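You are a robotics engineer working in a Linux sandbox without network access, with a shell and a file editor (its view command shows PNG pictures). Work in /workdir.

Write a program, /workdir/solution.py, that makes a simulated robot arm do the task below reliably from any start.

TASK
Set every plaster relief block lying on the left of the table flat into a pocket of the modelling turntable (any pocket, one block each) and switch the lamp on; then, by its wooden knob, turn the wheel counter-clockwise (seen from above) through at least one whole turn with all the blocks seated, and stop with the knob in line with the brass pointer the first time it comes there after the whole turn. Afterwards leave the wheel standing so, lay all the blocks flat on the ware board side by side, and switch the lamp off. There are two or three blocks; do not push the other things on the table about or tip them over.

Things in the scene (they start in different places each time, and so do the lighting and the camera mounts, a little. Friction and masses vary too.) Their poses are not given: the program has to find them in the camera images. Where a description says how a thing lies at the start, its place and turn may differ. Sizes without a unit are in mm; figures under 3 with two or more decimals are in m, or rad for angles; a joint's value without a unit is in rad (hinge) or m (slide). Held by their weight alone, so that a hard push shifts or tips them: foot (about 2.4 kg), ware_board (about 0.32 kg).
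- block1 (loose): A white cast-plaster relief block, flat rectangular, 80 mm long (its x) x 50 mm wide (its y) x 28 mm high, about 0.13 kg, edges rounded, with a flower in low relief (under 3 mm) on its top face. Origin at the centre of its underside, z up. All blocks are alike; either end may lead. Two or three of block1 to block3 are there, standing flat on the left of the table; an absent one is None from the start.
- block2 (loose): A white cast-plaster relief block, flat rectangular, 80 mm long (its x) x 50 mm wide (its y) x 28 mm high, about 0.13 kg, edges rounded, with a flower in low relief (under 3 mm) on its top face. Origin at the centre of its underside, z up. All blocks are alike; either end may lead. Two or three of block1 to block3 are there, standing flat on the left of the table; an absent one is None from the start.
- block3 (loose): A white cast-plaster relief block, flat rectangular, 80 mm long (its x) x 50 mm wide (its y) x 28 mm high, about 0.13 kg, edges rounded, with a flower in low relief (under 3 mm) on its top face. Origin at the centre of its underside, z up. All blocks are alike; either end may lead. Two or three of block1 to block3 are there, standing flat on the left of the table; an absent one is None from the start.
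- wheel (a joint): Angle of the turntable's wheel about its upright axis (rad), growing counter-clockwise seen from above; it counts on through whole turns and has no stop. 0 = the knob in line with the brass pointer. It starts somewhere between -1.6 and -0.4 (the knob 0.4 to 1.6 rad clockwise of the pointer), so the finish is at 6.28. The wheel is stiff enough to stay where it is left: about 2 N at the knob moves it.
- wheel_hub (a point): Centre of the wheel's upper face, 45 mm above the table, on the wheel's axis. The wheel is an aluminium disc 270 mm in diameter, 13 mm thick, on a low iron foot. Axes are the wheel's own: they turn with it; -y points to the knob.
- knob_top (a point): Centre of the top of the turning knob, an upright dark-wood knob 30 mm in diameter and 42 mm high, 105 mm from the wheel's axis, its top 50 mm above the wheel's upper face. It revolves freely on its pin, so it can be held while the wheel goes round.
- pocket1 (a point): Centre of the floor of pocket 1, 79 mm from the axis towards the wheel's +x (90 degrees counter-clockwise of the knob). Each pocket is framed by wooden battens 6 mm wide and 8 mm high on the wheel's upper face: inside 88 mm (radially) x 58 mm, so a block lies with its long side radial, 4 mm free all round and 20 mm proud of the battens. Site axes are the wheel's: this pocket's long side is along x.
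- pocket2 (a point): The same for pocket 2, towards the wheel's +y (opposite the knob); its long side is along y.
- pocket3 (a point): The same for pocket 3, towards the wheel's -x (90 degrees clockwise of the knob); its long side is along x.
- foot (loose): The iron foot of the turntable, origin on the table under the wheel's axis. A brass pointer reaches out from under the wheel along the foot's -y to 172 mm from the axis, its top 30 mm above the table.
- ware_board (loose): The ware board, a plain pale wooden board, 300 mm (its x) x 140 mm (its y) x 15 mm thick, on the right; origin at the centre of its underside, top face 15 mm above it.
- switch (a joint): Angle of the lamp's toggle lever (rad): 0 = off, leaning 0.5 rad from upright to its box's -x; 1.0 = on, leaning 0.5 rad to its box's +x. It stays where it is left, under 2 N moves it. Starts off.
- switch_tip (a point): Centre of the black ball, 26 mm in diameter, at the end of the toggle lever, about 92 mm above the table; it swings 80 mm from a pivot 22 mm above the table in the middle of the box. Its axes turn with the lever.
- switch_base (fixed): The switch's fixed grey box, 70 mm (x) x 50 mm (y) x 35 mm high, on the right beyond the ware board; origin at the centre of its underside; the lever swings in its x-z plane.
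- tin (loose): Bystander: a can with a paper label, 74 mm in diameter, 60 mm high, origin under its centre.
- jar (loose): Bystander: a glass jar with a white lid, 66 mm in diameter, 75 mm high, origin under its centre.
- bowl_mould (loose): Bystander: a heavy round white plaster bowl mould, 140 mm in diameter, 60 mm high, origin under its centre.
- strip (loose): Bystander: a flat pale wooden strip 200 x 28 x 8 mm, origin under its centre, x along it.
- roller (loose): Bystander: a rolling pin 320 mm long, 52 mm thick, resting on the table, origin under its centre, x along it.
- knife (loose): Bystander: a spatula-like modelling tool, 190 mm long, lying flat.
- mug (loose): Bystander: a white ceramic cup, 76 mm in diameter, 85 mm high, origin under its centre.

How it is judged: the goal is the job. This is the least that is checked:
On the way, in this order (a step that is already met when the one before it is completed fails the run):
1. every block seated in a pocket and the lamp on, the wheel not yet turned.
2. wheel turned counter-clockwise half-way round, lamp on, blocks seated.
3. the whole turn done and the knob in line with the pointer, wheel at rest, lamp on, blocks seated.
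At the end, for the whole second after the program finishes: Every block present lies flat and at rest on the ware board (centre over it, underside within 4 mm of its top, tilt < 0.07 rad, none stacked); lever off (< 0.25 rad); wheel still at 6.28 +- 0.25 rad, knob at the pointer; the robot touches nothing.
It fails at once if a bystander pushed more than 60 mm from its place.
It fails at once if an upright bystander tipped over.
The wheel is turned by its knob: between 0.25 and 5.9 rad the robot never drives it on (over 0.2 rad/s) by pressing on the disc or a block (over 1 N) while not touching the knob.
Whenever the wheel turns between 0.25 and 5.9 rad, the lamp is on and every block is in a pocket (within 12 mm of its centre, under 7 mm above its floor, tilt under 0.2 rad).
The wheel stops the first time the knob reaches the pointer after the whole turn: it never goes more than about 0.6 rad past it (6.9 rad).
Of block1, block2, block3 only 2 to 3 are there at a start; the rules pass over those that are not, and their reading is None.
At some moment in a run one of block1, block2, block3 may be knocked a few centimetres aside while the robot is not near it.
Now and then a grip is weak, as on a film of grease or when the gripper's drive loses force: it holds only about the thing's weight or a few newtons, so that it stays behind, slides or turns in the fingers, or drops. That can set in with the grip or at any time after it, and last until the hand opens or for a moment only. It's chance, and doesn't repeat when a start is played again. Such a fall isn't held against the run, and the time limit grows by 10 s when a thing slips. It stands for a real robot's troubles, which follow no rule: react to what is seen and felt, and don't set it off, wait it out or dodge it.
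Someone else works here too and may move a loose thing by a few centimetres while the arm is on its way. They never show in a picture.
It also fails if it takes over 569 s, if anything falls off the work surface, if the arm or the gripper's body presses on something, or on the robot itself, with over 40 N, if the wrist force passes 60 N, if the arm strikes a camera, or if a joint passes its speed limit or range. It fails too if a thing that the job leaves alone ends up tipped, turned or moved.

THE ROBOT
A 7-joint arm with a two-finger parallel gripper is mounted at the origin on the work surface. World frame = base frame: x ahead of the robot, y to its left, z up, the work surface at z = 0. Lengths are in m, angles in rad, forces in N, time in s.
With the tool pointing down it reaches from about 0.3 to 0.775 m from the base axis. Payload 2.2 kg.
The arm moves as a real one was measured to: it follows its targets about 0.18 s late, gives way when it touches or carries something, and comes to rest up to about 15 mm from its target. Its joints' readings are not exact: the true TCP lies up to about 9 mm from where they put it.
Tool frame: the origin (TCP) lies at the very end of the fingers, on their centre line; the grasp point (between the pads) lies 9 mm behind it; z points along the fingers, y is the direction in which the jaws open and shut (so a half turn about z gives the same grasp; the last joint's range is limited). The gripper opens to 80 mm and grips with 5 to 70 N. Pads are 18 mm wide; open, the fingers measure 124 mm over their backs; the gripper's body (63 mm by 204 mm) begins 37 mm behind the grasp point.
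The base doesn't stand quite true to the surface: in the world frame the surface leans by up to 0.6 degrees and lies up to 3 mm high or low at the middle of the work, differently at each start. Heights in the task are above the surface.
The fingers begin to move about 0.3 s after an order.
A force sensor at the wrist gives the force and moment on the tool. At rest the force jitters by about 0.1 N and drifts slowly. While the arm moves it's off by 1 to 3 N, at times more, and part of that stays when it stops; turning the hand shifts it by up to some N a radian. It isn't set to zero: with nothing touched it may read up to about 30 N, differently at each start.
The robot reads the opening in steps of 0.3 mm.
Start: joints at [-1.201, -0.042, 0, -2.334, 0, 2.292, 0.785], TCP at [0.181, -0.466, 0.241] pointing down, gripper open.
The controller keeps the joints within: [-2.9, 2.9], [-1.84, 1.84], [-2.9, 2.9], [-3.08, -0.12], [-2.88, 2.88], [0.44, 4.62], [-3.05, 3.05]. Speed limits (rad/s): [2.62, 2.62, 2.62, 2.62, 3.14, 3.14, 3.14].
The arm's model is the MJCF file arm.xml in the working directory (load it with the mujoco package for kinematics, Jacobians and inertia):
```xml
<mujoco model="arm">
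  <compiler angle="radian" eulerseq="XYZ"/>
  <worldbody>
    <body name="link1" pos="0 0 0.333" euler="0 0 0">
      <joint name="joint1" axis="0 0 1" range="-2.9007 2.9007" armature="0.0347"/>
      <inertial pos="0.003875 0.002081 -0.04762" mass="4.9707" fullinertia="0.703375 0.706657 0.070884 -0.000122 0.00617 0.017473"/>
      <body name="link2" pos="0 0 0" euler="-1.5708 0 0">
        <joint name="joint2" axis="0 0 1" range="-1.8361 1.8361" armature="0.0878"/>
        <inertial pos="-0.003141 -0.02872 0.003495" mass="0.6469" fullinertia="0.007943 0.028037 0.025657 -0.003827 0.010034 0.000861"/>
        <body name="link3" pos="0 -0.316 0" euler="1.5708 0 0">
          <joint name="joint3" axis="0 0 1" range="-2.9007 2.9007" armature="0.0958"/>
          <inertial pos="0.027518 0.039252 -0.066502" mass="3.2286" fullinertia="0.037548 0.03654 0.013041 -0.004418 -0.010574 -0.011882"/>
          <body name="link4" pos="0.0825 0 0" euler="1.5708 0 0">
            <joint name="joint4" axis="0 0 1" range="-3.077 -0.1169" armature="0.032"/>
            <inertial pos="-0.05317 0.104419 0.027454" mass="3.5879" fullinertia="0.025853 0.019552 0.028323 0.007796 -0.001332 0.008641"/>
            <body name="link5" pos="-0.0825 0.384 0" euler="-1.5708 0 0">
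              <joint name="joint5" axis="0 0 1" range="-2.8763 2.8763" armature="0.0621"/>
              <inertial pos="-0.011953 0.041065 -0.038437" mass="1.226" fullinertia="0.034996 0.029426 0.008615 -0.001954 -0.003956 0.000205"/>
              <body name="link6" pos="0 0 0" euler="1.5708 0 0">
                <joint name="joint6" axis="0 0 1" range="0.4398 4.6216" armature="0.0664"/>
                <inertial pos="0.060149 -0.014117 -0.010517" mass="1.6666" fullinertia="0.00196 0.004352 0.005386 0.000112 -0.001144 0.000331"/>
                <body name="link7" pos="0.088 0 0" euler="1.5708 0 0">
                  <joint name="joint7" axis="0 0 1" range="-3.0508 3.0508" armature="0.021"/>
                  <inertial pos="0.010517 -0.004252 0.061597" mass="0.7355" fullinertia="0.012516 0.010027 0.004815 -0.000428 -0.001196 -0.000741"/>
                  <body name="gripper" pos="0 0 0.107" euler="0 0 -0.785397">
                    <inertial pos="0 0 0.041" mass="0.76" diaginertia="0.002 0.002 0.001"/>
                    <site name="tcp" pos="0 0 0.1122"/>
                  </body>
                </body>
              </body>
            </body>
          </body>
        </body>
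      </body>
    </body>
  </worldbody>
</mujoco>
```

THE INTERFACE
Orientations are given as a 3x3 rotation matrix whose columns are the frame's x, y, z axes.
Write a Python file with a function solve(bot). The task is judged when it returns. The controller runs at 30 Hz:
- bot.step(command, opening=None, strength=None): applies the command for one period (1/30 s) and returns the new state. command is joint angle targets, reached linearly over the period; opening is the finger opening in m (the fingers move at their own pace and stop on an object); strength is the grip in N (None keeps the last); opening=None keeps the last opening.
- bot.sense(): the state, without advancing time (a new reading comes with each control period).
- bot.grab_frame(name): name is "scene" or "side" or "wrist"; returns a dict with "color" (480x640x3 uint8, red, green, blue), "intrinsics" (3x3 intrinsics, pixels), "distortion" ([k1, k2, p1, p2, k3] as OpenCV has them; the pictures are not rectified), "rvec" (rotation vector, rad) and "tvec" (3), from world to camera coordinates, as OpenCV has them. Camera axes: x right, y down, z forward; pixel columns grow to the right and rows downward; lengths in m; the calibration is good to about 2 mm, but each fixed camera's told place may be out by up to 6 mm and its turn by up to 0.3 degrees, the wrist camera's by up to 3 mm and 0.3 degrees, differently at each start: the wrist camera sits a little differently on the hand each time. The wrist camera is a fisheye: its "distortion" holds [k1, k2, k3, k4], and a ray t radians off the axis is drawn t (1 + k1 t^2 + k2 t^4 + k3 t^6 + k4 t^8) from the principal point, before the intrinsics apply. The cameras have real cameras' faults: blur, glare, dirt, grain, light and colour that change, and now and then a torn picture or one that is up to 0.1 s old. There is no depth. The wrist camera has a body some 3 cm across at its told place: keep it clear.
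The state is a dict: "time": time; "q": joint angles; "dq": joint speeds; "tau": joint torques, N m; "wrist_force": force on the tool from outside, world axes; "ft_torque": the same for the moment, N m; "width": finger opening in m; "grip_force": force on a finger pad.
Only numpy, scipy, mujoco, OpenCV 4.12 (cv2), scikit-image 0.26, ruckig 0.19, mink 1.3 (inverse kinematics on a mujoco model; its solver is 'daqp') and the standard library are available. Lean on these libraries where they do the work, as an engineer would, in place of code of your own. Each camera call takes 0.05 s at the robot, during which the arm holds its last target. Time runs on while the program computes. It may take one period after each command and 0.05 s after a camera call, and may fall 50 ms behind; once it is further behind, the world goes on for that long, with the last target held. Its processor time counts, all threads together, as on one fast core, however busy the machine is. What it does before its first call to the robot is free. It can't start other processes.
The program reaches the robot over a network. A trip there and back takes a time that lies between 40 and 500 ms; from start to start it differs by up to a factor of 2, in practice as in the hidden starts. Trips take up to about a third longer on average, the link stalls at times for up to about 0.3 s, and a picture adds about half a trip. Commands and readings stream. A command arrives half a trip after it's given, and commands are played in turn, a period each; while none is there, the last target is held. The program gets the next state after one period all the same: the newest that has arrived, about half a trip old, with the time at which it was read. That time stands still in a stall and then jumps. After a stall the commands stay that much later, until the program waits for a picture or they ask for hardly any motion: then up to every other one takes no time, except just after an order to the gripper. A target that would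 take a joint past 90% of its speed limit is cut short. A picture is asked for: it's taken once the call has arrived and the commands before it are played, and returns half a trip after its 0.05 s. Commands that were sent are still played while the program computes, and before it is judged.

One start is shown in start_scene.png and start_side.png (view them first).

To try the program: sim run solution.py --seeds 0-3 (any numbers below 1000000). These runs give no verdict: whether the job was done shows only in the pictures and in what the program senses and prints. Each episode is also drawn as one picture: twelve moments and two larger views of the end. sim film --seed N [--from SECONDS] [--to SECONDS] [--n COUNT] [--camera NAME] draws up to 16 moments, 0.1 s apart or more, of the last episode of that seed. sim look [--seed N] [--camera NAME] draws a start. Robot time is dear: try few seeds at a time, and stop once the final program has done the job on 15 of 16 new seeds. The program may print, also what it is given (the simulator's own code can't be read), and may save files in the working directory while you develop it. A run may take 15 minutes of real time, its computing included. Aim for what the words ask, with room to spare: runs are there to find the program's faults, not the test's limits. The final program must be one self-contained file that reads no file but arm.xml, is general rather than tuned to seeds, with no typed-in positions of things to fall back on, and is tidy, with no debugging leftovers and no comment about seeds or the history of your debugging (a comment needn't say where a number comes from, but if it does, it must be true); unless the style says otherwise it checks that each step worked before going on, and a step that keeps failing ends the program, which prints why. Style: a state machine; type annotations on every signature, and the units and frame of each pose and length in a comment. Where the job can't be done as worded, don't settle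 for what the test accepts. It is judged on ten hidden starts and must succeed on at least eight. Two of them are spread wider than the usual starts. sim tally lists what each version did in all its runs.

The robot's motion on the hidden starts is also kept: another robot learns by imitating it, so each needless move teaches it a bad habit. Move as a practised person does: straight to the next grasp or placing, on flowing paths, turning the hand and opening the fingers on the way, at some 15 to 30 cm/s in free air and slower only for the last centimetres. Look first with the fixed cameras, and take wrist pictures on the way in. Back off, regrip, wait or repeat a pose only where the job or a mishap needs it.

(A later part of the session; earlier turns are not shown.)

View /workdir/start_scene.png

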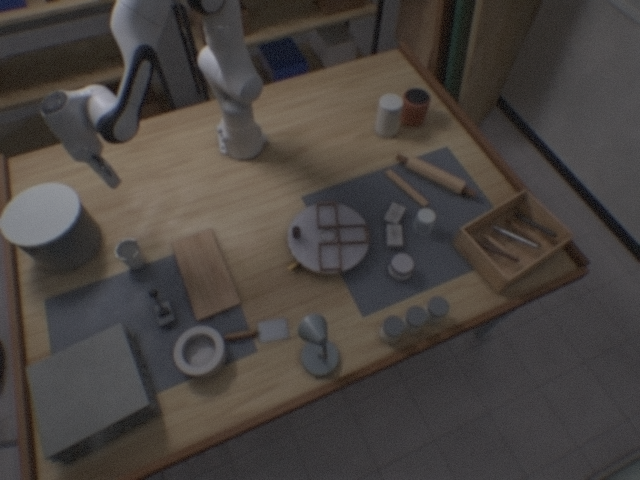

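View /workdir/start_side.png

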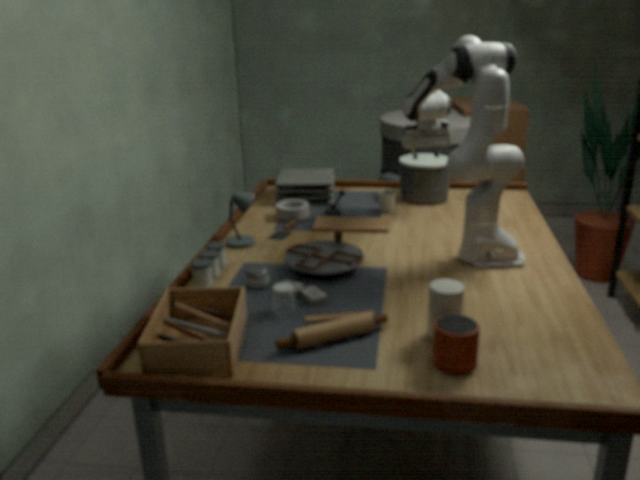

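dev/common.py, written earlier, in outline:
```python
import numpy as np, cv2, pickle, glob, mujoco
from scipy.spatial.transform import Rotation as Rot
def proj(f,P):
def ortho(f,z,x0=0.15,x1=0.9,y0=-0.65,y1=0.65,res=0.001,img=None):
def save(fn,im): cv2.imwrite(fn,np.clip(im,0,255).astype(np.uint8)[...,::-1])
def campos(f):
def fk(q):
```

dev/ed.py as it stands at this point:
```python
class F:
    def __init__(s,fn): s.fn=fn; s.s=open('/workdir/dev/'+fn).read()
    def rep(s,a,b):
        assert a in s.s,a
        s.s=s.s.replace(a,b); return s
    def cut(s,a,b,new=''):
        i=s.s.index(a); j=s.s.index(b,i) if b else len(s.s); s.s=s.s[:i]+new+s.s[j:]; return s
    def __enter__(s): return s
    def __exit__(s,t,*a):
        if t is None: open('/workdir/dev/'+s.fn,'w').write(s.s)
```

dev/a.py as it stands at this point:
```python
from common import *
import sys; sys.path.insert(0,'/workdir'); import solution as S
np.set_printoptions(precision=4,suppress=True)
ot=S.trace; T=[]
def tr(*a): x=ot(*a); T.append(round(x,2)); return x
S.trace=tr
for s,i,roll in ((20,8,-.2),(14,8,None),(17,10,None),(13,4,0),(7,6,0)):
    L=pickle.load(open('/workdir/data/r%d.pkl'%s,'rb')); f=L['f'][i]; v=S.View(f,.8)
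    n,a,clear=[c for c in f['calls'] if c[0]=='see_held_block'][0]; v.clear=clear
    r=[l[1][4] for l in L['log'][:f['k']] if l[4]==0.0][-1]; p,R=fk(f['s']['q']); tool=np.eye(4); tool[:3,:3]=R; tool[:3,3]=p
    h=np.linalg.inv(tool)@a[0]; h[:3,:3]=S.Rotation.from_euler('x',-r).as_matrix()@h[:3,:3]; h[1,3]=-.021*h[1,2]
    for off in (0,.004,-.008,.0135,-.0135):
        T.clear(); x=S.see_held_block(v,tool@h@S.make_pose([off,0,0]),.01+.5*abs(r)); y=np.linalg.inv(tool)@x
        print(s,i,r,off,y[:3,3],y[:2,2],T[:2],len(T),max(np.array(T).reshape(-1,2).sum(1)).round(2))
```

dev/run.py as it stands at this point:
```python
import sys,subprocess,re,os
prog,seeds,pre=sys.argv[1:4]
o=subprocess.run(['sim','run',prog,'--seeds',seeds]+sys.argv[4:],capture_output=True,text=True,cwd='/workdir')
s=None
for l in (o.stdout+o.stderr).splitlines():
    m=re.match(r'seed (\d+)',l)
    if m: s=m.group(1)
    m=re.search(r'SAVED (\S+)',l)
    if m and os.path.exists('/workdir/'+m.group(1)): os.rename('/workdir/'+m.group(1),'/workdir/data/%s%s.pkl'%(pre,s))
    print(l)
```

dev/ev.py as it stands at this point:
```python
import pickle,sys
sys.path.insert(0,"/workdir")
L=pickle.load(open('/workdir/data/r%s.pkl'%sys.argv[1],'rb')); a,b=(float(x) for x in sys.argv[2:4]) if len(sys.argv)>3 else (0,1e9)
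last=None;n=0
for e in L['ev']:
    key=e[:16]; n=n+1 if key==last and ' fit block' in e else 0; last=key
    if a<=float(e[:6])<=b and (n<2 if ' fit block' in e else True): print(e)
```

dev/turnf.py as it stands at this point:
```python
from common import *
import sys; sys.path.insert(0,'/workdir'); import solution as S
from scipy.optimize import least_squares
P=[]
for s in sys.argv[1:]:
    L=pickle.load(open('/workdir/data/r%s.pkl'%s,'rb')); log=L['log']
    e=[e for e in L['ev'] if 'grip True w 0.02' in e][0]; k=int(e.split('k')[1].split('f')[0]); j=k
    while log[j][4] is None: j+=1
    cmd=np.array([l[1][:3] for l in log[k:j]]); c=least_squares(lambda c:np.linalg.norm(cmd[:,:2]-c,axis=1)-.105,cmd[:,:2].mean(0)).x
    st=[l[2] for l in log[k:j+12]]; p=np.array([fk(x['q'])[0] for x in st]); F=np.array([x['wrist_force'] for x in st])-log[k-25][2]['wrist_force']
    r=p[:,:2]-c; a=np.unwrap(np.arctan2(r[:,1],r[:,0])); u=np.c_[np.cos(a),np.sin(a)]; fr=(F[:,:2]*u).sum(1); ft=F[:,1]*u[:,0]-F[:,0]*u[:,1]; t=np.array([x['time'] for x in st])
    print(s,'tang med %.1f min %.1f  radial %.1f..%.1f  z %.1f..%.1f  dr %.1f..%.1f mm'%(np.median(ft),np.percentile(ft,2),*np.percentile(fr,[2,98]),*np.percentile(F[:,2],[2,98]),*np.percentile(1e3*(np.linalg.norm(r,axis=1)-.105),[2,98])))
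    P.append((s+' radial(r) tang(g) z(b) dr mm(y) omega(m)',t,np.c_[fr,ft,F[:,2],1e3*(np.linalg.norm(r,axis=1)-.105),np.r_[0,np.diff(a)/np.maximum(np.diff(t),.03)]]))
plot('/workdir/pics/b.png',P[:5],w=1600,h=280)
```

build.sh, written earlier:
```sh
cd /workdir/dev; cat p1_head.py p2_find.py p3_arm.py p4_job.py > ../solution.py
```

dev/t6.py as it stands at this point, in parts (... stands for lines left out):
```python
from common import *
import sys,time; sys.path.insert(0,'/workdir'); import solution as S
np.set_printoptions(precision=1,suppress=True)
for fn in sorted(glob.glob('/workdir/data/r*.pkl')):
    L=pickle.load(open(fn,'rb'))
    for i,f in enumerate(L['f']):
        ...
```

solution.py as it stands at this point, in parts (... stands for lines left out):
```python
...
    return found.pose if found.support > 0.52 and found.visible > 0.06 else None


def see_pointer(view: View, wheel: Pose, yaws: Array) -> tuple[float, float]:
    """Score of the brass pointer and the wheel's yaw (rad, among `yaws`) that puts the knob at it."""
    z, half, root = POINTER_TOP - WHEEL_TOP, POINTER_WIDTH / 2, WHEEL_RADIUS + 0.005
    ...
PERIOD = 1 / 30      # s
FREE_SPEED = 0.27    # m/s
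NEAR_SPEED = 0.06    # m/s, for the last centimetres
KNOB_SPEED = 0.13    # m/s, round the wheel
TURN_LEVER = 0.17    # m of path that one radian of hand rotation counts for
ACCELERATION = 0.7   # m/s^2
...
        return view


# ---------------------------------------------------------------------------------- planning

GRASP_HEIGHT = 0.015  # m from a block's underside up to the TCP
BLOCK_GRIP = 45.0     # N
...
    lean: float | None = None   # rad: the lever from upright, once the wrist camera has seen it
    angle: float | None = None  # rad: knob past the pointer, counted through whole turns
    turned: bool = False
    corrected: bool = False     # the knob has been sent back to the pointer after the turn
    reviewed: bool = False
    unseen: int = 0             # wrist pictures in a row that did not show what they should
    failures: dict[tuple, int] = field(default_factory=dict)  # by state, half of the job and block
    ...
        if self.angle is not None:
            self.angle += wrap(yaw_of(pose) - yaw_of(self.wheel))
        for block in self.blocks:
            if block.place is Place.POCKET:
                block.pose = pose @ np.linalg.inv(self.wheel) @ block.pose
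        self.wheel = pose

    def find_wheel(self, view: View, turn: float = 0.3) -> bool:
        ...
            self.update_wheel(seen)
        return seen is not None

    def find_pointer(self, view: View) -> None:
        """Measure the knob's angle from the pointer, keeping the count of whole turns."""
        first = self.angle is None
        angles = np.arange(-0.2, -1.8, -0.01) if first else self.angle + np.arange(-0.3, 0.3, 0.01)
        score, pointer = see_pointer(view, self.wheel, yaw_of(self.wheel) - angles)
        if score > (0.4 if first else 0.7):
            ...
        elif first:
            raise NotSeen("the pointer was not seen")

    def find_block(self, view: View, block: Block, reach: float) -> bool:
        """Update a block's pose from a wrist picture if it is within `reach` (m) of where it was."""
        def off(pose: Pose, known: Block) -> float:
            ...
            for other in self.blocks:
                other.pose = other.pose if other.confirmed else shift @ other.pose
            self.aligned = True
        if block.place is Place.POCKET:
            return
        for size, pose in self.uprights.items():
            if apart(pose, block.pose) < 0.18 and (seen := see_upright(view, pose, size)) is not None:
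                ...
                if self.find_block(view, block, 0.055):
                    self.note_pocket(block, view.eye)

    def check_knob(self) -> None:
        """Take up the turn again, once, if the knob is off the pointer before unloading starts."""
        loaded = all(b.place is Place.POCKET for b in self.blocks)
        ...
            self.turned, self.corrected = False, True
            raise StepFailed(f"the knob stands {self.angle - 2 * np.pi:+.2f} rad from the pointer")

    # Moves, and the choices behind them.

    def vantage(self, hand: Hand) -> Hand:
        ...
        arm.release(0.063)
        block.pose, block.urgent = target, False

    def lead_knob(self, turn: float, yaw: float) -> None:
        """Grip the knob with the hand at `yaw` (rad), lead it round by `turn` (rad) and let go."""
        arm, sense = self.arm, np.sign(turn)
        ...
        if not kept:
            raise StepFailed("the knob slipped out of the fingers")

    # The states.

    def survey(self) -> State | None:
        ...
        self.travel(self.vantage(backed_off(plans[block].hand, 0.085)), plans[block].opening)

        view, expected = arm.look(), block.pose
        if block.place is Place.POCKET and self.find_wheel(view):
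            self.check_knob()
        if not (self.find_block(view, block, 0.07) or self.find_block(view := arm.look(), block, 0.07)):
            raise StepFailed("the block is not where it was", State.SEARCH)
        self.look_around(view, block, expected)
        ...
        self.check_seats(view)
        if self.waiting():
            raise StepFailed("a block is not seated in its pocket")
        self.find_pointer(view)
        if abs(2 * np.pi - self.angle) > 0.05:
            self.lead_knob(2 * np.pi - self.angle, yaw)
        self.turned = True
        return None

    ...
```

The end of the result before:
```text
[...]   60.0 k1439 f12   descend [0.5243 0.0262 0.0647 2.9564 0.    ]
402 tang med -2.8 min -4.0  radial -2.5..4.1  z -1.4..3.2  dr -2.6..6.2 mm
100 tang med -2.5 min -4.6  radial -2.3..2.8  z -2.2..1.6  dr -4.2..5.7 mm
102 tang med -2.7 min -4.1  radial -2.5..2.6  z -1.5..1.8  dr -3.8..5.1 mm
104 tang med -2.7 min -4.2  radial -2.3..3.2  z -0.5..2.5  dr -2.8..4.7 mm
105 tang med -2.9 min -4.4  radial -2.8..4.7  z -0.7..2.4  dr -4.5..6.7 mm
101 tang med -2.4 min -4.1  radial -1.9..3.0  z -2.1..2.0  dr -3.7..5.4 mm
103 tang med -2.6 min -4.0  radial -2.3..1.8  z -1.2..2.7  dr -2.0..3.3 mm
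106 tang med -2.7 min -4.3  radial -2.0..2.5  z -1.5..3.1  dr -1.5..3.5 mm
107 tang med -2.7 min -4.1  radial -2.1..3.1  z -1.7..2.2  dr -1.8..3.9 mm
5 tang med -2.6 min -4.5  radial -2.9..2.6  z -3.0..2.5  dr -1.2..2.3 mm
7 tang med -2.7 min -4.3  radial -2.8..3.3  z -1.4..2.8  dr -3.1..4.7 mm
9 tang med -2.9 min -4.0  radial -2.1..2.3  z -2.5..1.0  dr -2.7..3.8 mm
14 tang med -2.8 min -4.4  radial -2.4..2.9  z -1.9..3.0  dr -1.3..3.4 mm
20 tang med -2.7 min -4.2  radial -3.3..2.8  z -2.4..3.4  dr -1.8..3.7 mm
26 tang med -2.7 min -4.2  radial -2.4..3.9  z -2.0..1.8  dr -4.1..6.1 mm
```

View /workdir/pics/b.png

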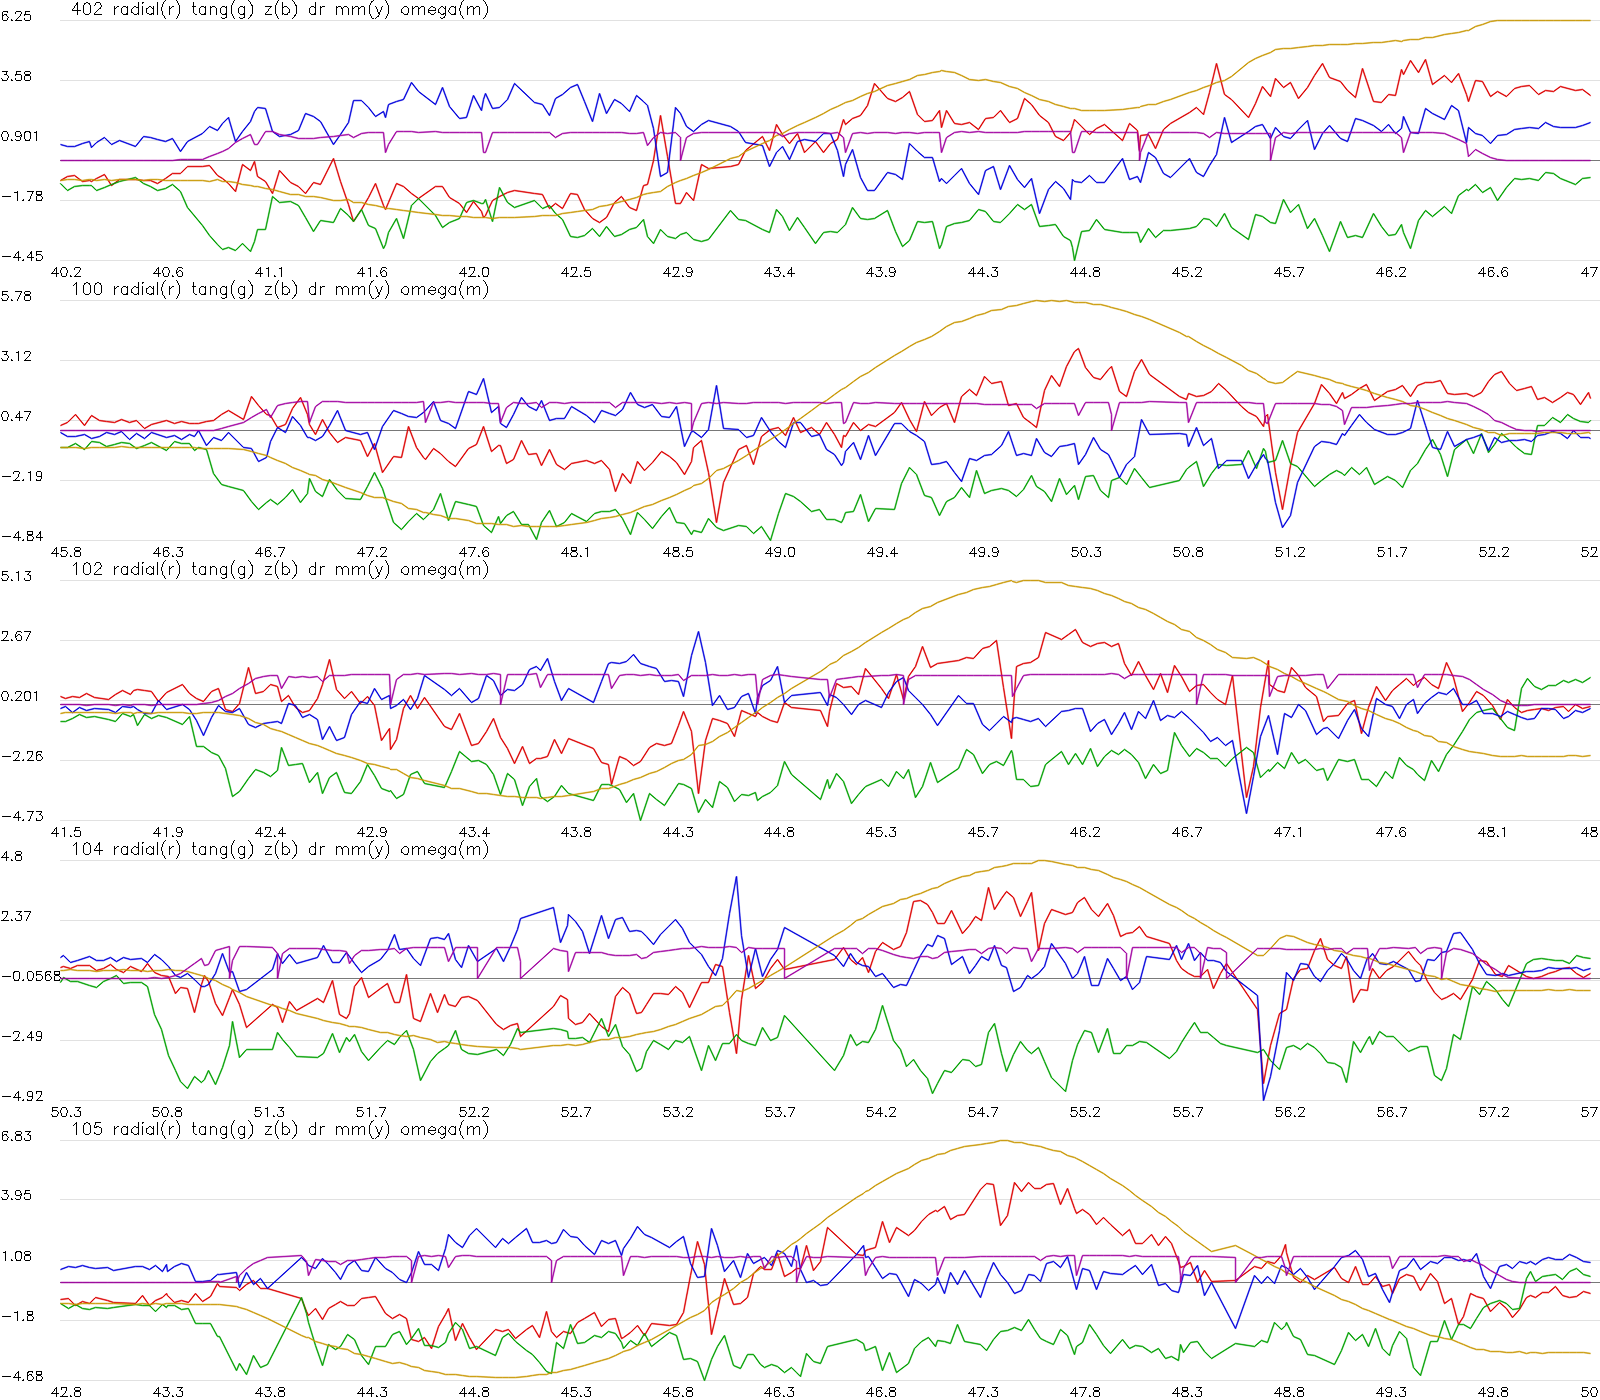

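```bash
cd /workdir; sim tally | tail -8; cd dev; cat > kal.py <<'EOF'
from common import *
import sys; sys.path.insert(0,'/workdir'); import solution as S
from scipy.optimize import least_squares
for s in sys.argv[1:]:
    L=pickle.load(open('/workdir/data/r%s.pkl'%s,'rb')); log=L['log']
    e=[e for e in L['ev'] if 'grip True w 0.02' in e][0]; k=int(e.split('k')[1].split('f')[0]); j=k
    while log[j][4] is None: j+=1
    cmd=np.array([l[1][:3] for l in log[k:j]]); c=least_squares(lambda c:np.linalg.norm(cmd[:,:2]-c,axis=1)-.105,cmd[:,:2].mean(0)).x
    p=np.array([fk(l[2]['q'])[0][:2] for l in log[k:j]]); r=least_squares(lambda c:np.linalg.norm(p-c[:2],axis=1)-c[2],[*c,.105]); d=1e3*(r.x[:2]-c)
    u=(cmd[0,:2]-c)/.105; t=np.array([-u[1],u[0]]); out=[]
    for noise,drift in ((.002,.0001),(.002,.0003),(.004,.0002)):
        x=c.copy(); P=np.eye(2)*.004**2; X=[]
        for q in p:
            P+=np.eye(2)*drift**2; n=(q-x)/np.linalg.norm(q-x); g=P@n/(n@P@n+noise**2); x=x+g*(np.linalg.norm(q-x)-.105); P-=np.outer(g,n@P); X.append(x)
        X=np.array(X); err=1e3*(np.linalg.norm(p[14:]-X[:-14],axis=1)-.105); out.append('%.1f..%.1f'%(err.min(),err.max()))
    print(s,'yaw %.1f start %.2f  world %5.1f %5.1f  radial %5.1f tang %5.1f R %.1f res %.1f'%(log[k][1][3],np.arctan2(u[1],u[0]),*d,d@u,d@t,1e3*r.x[2],1e3*r.fun.std()),out)
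EOF
python kal.py 402 100 102 104 105 103 106 107 5 7 9 14 20 26
```

```text
version 5, dev/rec.py: 14 runs, on seeds 5,7,9,13-14,17,20,26,100-103; peak wrist force 53 N, highest fall 32 mm, largest shift of a thing to be left alone 18 mm
version 6, dev/rec.py: 8 runs, on seeds 100-102,104-107,402; peak wrist force 12 N, highest fall 1 mm, largest shift of a thing to be left alone 2 mm
version 7, dev/inj.py: 2 runs, on seeds 106-107; peak wrist force 17 N, highest fall 72 mm, largest shift of a thing to be left alone 0 mm
version 8, dev/inj.py: 1 runs, on seeds 101; peak wrist force 10 N, highest fall 1 mm, largest shift of a thing to be left alone 0 mm
version 9, dev/inj.py: 1 runs, on seeds 101; peak wrist force 11 N, highest fall 73 mm, largest shift of a thing to be left alone 0 mm
version 10, solution.py: 4 runs, on seeds 200-203; peak wrist force 13 N, highest fall 1 mm, largest shift of a thing to be left alone 0 mm
version 11, solution.py: 12 runs, on seeds 300-311; peak wrist force 12 N, highest fall 2 mm, largest shift of a thing to be left alone 0 mm
version 12, solution.py as it stands: 4 runs, on seeds 400-403; peak wrist force 10 N, highest fall 1 mm, largest shift of a thing to be left alone 0 mm
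402 yaw 0.1 start -2.28  world  -2.4   1.6  radial   0.3 tang  -2.8 R 106.2 res 2.1 ['-1.0..5.5', '-1.3..4.9', '-1.3..5.5']
100 yaw 3.3 start -2.33  world  -3.0   3.8  radial  -0.6 tang  -4.8 R 105.6 res 0.7 ['-2.1..2.7', '-2.1..2.7', '-2.4..2.7']
102 yaw 3.2 start -2.50  world  -2.3   3.6  radial  -0.3 tang  -4.2 R 105.4 res 0.4 ['-1.7..1.4', '-1.7..1.3', '-2.0..1.4']
104 yaw 3.1 start -3.00  world  -1.1   3.2  radial   0.7 tang  -3.3 R 105.6 res 0.7 ['-1.6..2.6', '-1.6..2.7', '-1.7..2.6']
105 yaw -0.0 start -2.71  world  -1.4   5.1  radial  -0.8 tang  -5.2 R 105.7 res 0.6 ['-2.6..2.4', '-2.6..2.4', '-2.9..2.4']
103 yaw 3.2 start -2.79  world  -1.1   2.1  radial   0.3 tang  -2.4 R 105.4 res 0.4 ['-1.0..1.4', '-1.0..1.3', '-1.0..1.4']
106 yaw 0.0 start -2.62  world  -0.6   2.3  radial  -0.6 tang  -2.3 R 105.6 res 0.4 ['-0.6..1.6', '-0.6..1.3', '-0.7..1.6']
107 yaw 0.2 start -2.43  world  -1.1   2.5  radial  -0.8 tang  -2.6 R 105.6 res 0.4 ['-0.7..1.7', '-0.7..1.5', '-0.8..1.7']
5 yaw 3.4 start 3.00  world  -0.8   0.9  radial   0.9 tang  -0.8 R 105.3 res 0.6 ['-0.8..1.7', '-0.8..1.4', '-0.8..1.7']
7 yaw 3.2 start -2.89  world  -1.3   3.5  radial   0.4 tang  -3.8 R 105.4 res 0.4 ['-1.6..1.5', '-1.6..1.6', '-1.7..1.5']
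9 yaw 3.2 start -2.13  world  -2.1   2.1  radial  -0.7 tang  -2.9 R 105.7 res 0.6 ['-1.1..2.2', '-1.1..2.3', '-1.2..2.2']
14 yaw -0.0 start -2.73  world  -0.3   2.2  radial  -0.6 tang  -2.1 R 105.6 res 0.5 ['-0.6..1.8', '-0.6..1.5', '-0.6..1.8']
20 yaw 0.0 start -2.68  world  -0.7   2.5  radial  -0.5 tang  -2.5 R 105.6 res 0.5 ['-0.8..1.9', '-0.8..1.6', '-0.9..1.9']
26 yaw 3.3 start -2.06  world  -3.1   3.7  radial  -1.8 tang  -4.5 R 105.8 res 0.6 ['-2.1..2.3', '-2.1..2.2', '-2.3..2.3']
```

```bash
cd /workdir/dev; cat > e12.py <<'EOF'
from ed import F
with F('p3_arm.py') as f:
    f.rep('KNOB_SPEED = 0.13 ','KNOB_SPEED = 0.10 ')
    f.rep('''# ---------------------------------------------------------------------------------- planning
''','''class Orbit:
    """Kalman estimate of the centre of the circle that the gripped knob holds the hand to."""

    def __init__(self, centre: Array) -> None:
        self.centre = centre[:2].copy()           # m, world x and y
        self.covariance = 0.004 ** 2 * np.eye(2)  # m^2

    def update(self, position: Array) -> None:
        """Take in one reading of the TCP's position (m, world)."""
        radius = np.linalg.norm(position[:2] - self.centre)
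        outwards = (position[:2] - self.centre) / radius
        self.covariance += 0.0003 ** 2 * np.eye(2)
        gain = self.covariance @ outwards / (outwards @ self.covariance @ outwards + 0.002 ** 2)
        self.centre += gain * (radius - KNOB_ORBIT)
        self.covariance -= np.outer(gain, outwards @ self.covariance)


# ---------------------------------------------------------------------------------- planning
''')
with F('p4_job.py') as f:
    f.rep('''    corrected: bool = False     # the knob has been sent back to the pointer after the turn
''','')
    f.cut('    def find_pointer(','    def find_block(','''    def find_pointer(self, view: View, angles: Array) -> bool:
        """Update the knob's angle past the pointer from a wrist picture if it is among `angles` (rad)."""
        score, pointer = see_pointer(view, self.wheel, yaw_of(self.wheel) - angles)
        if score > 0.55:
            self.angle = yaw_of(self.wheel) - pointer
        return score > 0.55

''')
    f.cut('    def check_knob(','    # Moves, and')
    f.rep('''        if block.place is Place.POCKET and self.find_wheel(view):
            self.check_knob()
''','''        if block.place is Place.POCKET:
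            self.find_wheel(view)
''')
    f.cut('    def lead_knob(','    # The states.','''    def lead_knob(self, turn: float, yaw: float) -> View:
        """Grip the knob with the hand at `yaw` (rad), lead it round by `turn` (rad), look, and let go.

        The path's centre follows the felt one: a few newtons across the path can shift the foot.
        """
        arm, sense, orbit = self.arm, np.sign(turn), Orbit(self.wheel[:3, 3])
        hub = self.wheel[:3, 3].copy()  # m, world: the centre of the path
        yaws = yaw_of(self.wheel) + sense * profile(abs(turn) * KNOB_ORBIT, KNOB_SPEED) / KNOB_ORBIT
        path = np.array([[*(knob_top(make_pose(hub, y)) - [0, 0, 0.016]), yaw, 0.0] for y in yaws])

        def lost() -> bool:
            if arm.holds(KNOB_WIDTH, 0.004):
                orbit.update(tcp := arm.tool()[:3, 3])
                x, y = tcp[:2] - orbit.centre
                self.update_wheel(make_pose([*orbit.centre, hub[2]], np.arctan2(y, x) + np.pi / 2))
            return not arm.holds(KNOB_WIDTH, 0.004)

        def drive(index: int) -> None:
            shift = 0.3 * (orbit.centre - hub[:2])
            hub[:2] += shift
            path[index:, :2] += shift
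            arm.load = 1.5 * sense * heading(yaws[index])

        if not self.descend(path[0], 0.016, 0.052):
            raise StepFailed("the hand met something at the knob")
        kept = arm.grip(KNOB_GRIP, KNOB_WIDTH) and arm.follow(path, lost, drive)
        arm.load = np.zeros(3)
        view = arm.look() if kept else None
        kept = kept and not lost()
        arm.release(0.068)
        if not kept:
            raise StepFailed("the knob slipped out of the fingers")
        view.hide(apply(self.wheel, np.vstack([circle([0, -KNOB_ORBIT, z], KNOB_RADIUS + 0.003, 0.01)[:, :3]
                                               for z in (0.0, KNOB_HEIGHT)])))
        return view

''')
    f.cut('        self.find_pointer(view)\n','        self.turned = True','''        if not self.find_pointer(view, past + np.arange(-1, 1, 0.01) * (0.8 if self.angle is None else 1.5)):
            raise NotSeen("the pointer was not seen")
        if abs(2 * np.pi - self.angle) > 0.06:
            view = self.lead_knob(2 * np.pi - self.angle, yaw)
            self.find_wheel(view)
            found = self.find_pointer(view, self.angle + np.arange(-0.9, 0.3, 0.01))
            if not found or abs(2 * np.pi - self.angle) > 0.08:
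                raise StepFailed("the knob was not seen in line with the pointer")
''')
EOF
python e12.py; sh build.sh; python -m pyflakes ../solution.py; awk 'length>110' ../solution.py; cat > ptr.py <<'EOF'
from common import *
import sys; sys.path.insert(0,'/workdir'); import solution as S
for fn in (['/workdir/data/r%s.pkl'%s for s in sys.argv[1:]] or sorted(glob.glob('/workdir/data/r*.pkl'))):
    L=pickle.load(open(fn,'rb'))
    for i,f in enumerate(L['f']):
        for n,a,clear in f['calls']:
            if n=='see_pointer':
                v=S.View(f,.8); v.clear=clear; Y=S.yaw_of(a[0])+np.arange(-3.14,3.14,.01); s,y=S.see_pointer(v,a[0],Y)
                o=S.see_pointer(v,a[0],y+np.arange(.2,6.08,.01)); print(fn[-7:-4],i,'%.2f at %+.3f; next %.2f at %+.2f'%(s,S.wrap(S.yaw_of(a[0])-y),o[0],S.wrap(o[1]-y)))
EOF
python ptr.py; python run.py dev/rec.py 402,105 r | grep -v 'drawn\|SAVED'; python ptr.py 402 105; for s in 402 105; do python ev.py $s 33 66 | grep -v "fit block"| cut -c1-130; done; python turnf.py 402 105
```

```text
100 10 0.88 at -0.420; next 0.14 at +2.02
101 11 1.20 at -0.510; next 0.40 at +0.27
101 12 1.11 at -2.090; next 0.37 at +0.20
102 9 1.40 at -0.780; next 0.14 at -0.38
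103 11 1.18 at -1.320; next 0.33 at -0.33
104 12 1.34 at -1.160; next 0.40 at +0.26
105 9 1.11 at -1.140; next 0.11 at +0.20
106 10 0.84 at -0.950; next 0.21 at -2.28
107 12 0.89 at -1.010; next 0.11 at +0.29
r13 21 0.42 at -1.510; next 0.01 at -2.01
r14 11 1.13 at -1.430; next 0.22 at -0.48
r17 14 0.87 at -1.340; next 0.21 at +0.34
r20 11 1.18 at -1.110; next 0.40 at +0.28
r26 9 1.11 at -0.620; next 0.26 at -1.92
402 9 0.93 at -0.560; next 0.02 at -0.89
402 11 0.73 at -1.020; next 0.11 at -0.66
/r5 12 1.25 at -1.540; next 0.29 at +0.22
/r7 9 1.10 at -1.070; next 0.28 at +0.49
/r9 11 1.09 at -0.740; next 0.07 at -2.23
seed 402: ran (88.03 s, 2.76 s of it while the program computed)
  peaks (forces smoothed over 0.04 s; joint_speed as a share of its limit): {'wrist_N': 9.47, 'joint_speed': 0.71}; upsets: ['block1 was moved 20 mm at 5.9 s']
  printed:
    67.5 s, LAY: the block slipped out of the fingers
    Job done after 84.9 s.
seed 105: ran (86.3 s, 1.88 s of it while the program computed)
  peaks (forces smoothed over 0.04 s; joint_speed as a share of its limit): {'wrist_N': 10.06, 'joint_speed': 0.47}; upsets: ['block1 was moved 29 mm at 6.6 s', 'block1 knocked at 31.1 s']
  printed:
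    Job done after 82.7 s.
2 run
402 9 0.95 at -0.560; next 0.05 at -0.89
402 10 0.82 at +0.000; next 0.21 at +0.28
105 9 1.12 at -1.140; next 0.10 at +0.20
105 10 0.65 at +0.000; next 0.07 at +0.56
  34.1 k 762 f 8     see_lever 0.4810598176080906
  34.1 k 762 f 8 TURN
  37.4 k 838 f 9     fit batten sup 0.92 vis 0.84 [0.5801 0.0313 0.052 ] yaw -0.707 tilt 0.001
  37.4 k 838 f 9     fit batten sup 0.47 vis 0.96 [ 0.628  -0.0099  0.0502] yaw -0.707 tilt 0.000
  37.4 k 838 f 9     fit batten sup 0.63 vis 0.85 [0.5924 0.0205 0.0503] yaw -0.710 tilt 0.000
  37.4 k 838 f 9     see_pointer (0.9821929132728858, -0.14675388496309905)
  37.4 k 838 f 9   descend [ 0.5119 -0.0485  0.086   0.0586  0.    ]
  40.7 k 933 f 9   grip True w 0.0290 f 25.0 err [ 0.6  0.5 -0.5]
  49.5 k1176 f10     fit batten sup 0.88 vis 0.27 [0.5775 0.0321 0.0493] yaw -0.139 tilt 0.000
  49.5 k1176 f10     fit batten sup 0.40 vis 0.33 [0.5988 0.0292 0.0492] yaw -0.138 tilt 0.000
  49.5 k1176 f10     fit batten sup 0.56 vis 0.26 [0.5515 0.0358 0.0492] yaw -0.138 tilt 0.000
  49.5 k1176 f10     see_pointer (0.8486410717522899, -6.419939192142685)
  49.5 k1176 f10   angle 6.281
  49.5 k1176 f10 PICK
  52.0 k1223 f11     fit batten sup 0.97 vis 0.60 [0.5787 0.0328 0.0488] yaw -0.145 tilt 0.001
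  52.0 k1223 f11     fit batten sup 0.46 vis 0.77 [0.516  0.0408 0.0552] yaw -0.144 tilt 0.001
  52.0 k1223 f11     fit batten sup 0.38 vis 0.65 [0.5302 0.04   0.0471] yaw -0.144 tilt 0.000
  52.0 k1223 f11   descend [ 0.5001  0.0436  0.0638 -0.197   0.    ]
  54.5 k1293 f11   grip True w 0.0496 f 45.0 err [ 0.6  0.1 -0.7]
  54.5 k1293 f11   angle 6.275
  54.5 k1293 f11 LAY
  57.8 k1367 f12     fit board_ sup 0.96 vis 0.79 [ 0.4265 -0.3255  0.0059] yaw -0.048 tilt 0.000
  57.8 k1367 f12   set_down Hold(grip=array([0.0025, 0.0001, 0.0204]), swing=np.float64(-0.035079641612051515), lean=np.float64(-0
  57.8 k1367 f12   descend [ 0.3866 -0.3253  0.0351 -1.6192  0.    ]
  60.0 k1430 f12   rest err [ 0.6 -0.4  0.6]
  60.0 k1430 f12 PICK
  63.7 k1517 f13     fit batten sup 0.84 vis 0.88 [0.577  0.0328 0.0501] yaw -0.153 tilt 0.005
  63.7 k1517 f13     fit batten sup 0.85 vis 0.88 [0.577  0.0328 0.0502] yaw -0.153 tilt 0.006
  63.7 k1517 f13     fit batten sup 0.51 vis 0.84 [0.6047 0.0285 0.0508] yaw -0.152 tilt 0.002
  63.7 k1517 f13   descend [ 0.5907  0.1139  0.0652 -1.7287  0.    ]
  35.5 k 794 f 8     see_lever 0.5027248078985197
  35.5 k 794 f 8 TURN
  39.1 k 873 f 9     fit batten sup 0.85 vis 0.80 [ 0.524  -0.023   0.0533] yaw -1.141 tilt 0.001
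  39.1 k 873 f 9     fit batten sup 0.53 vis 0.88 [ 0.5518 -0.0812  0.0564] yaw -1.138 tilt 0.000
  39.1 k 873 f 9     fit batten sup 0.51 vis 0.80 [ 0.5288 -0.0333  0.053 ] yaw -1.143 tilt 0.000
  39.1 k 873 f 9     see_pointer (1.1532049010534366, -0.005058714307245582)
  39.1 k 873 f 9   descend [ 0.4286 -0.0668  0.0873 -0.0385  0.    ]
  42.6 k 972 f 9   grip True w 0.0290 f 25.0 err [0.6 0.8 0.1]
  52.2 k1233 f10     fit batten sup 0.94 vis 0.32 [ 0.5207 -0.0188  0.0481] yaw -0.001 tilt 0.001
  52.2 k1233 f10     fit batten sup 0.53 vis 0.35 [ 0.4588 -0.0216  0.0501] yaw 0.015 tilt 0.001
  52.2 k1233 f10     fit batten sup 0.62 vis 0.31 [ 0.511  -0.0193  0.0487] yaw 0.001 tilt 0.000
  52.2 k1233 f10     see_pointer (0.6654196150006046, -6.278244021486829)
  52.2 k1233 f10   angle 6.277
  52.2 k1233 f10 PICK
  54.8 k1280 f11     fit batten sup 0.78 vis 0.55 [ 0.5223 -0.0212  0.0522] yaw -0.009 tilt 0.001
  54.8 k1280 f11     fit batten sup 0.47 vis 0.82 [ 0.457  -0.0195  0.0412] yaw -0.011 tilt 0.001
  54.8 k1280 f11     fit batten sup 0.53 vis 0.55 [0.5229 0.0432 0.0522] yaw -0.006 tilt 0.001
  54.8 k1280 f11   descend [ 0.4396 -0.0242  0.0672 -0.0021  0.    ]
  57.2 k1350 f11   grip True w 0.0496 f 45.0 err [ 0.9  1.5 -0.1]
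  57.2 k1350 f11   angle 6.270
  57.2 k1350 f11 LAY
  60.6 k1423 f12     fit board_ sup 0.98 vis 0.79 [ 0.3923 -0.3861  0.0076] yaw 0.018 tilt 0.000
  60.6 k1423 f12   set_down Hold(grip=array([0.0014, 0.0021, 0.0208]), swing=np.float64(-0.00849633338567926), lean=np.float64(-0.
  60.6 k1423 f12   descend [ 0.3544 -0.388   0.0363 -1.553   0.    ]
  62.9 k1489 f12   rest err [0.8 0.3 2.1]
  62.9 k1489 f12 PICK
402 tang med -2.7 min -4.1  radial -1.8..1.2  z -1.8..2.7  dr -0.3..1.7 mm
105 tang med -2.5 min -4.2  radial -1.9..2.5  z -1.2..2.3  dr -0.3..2.3 mm
```

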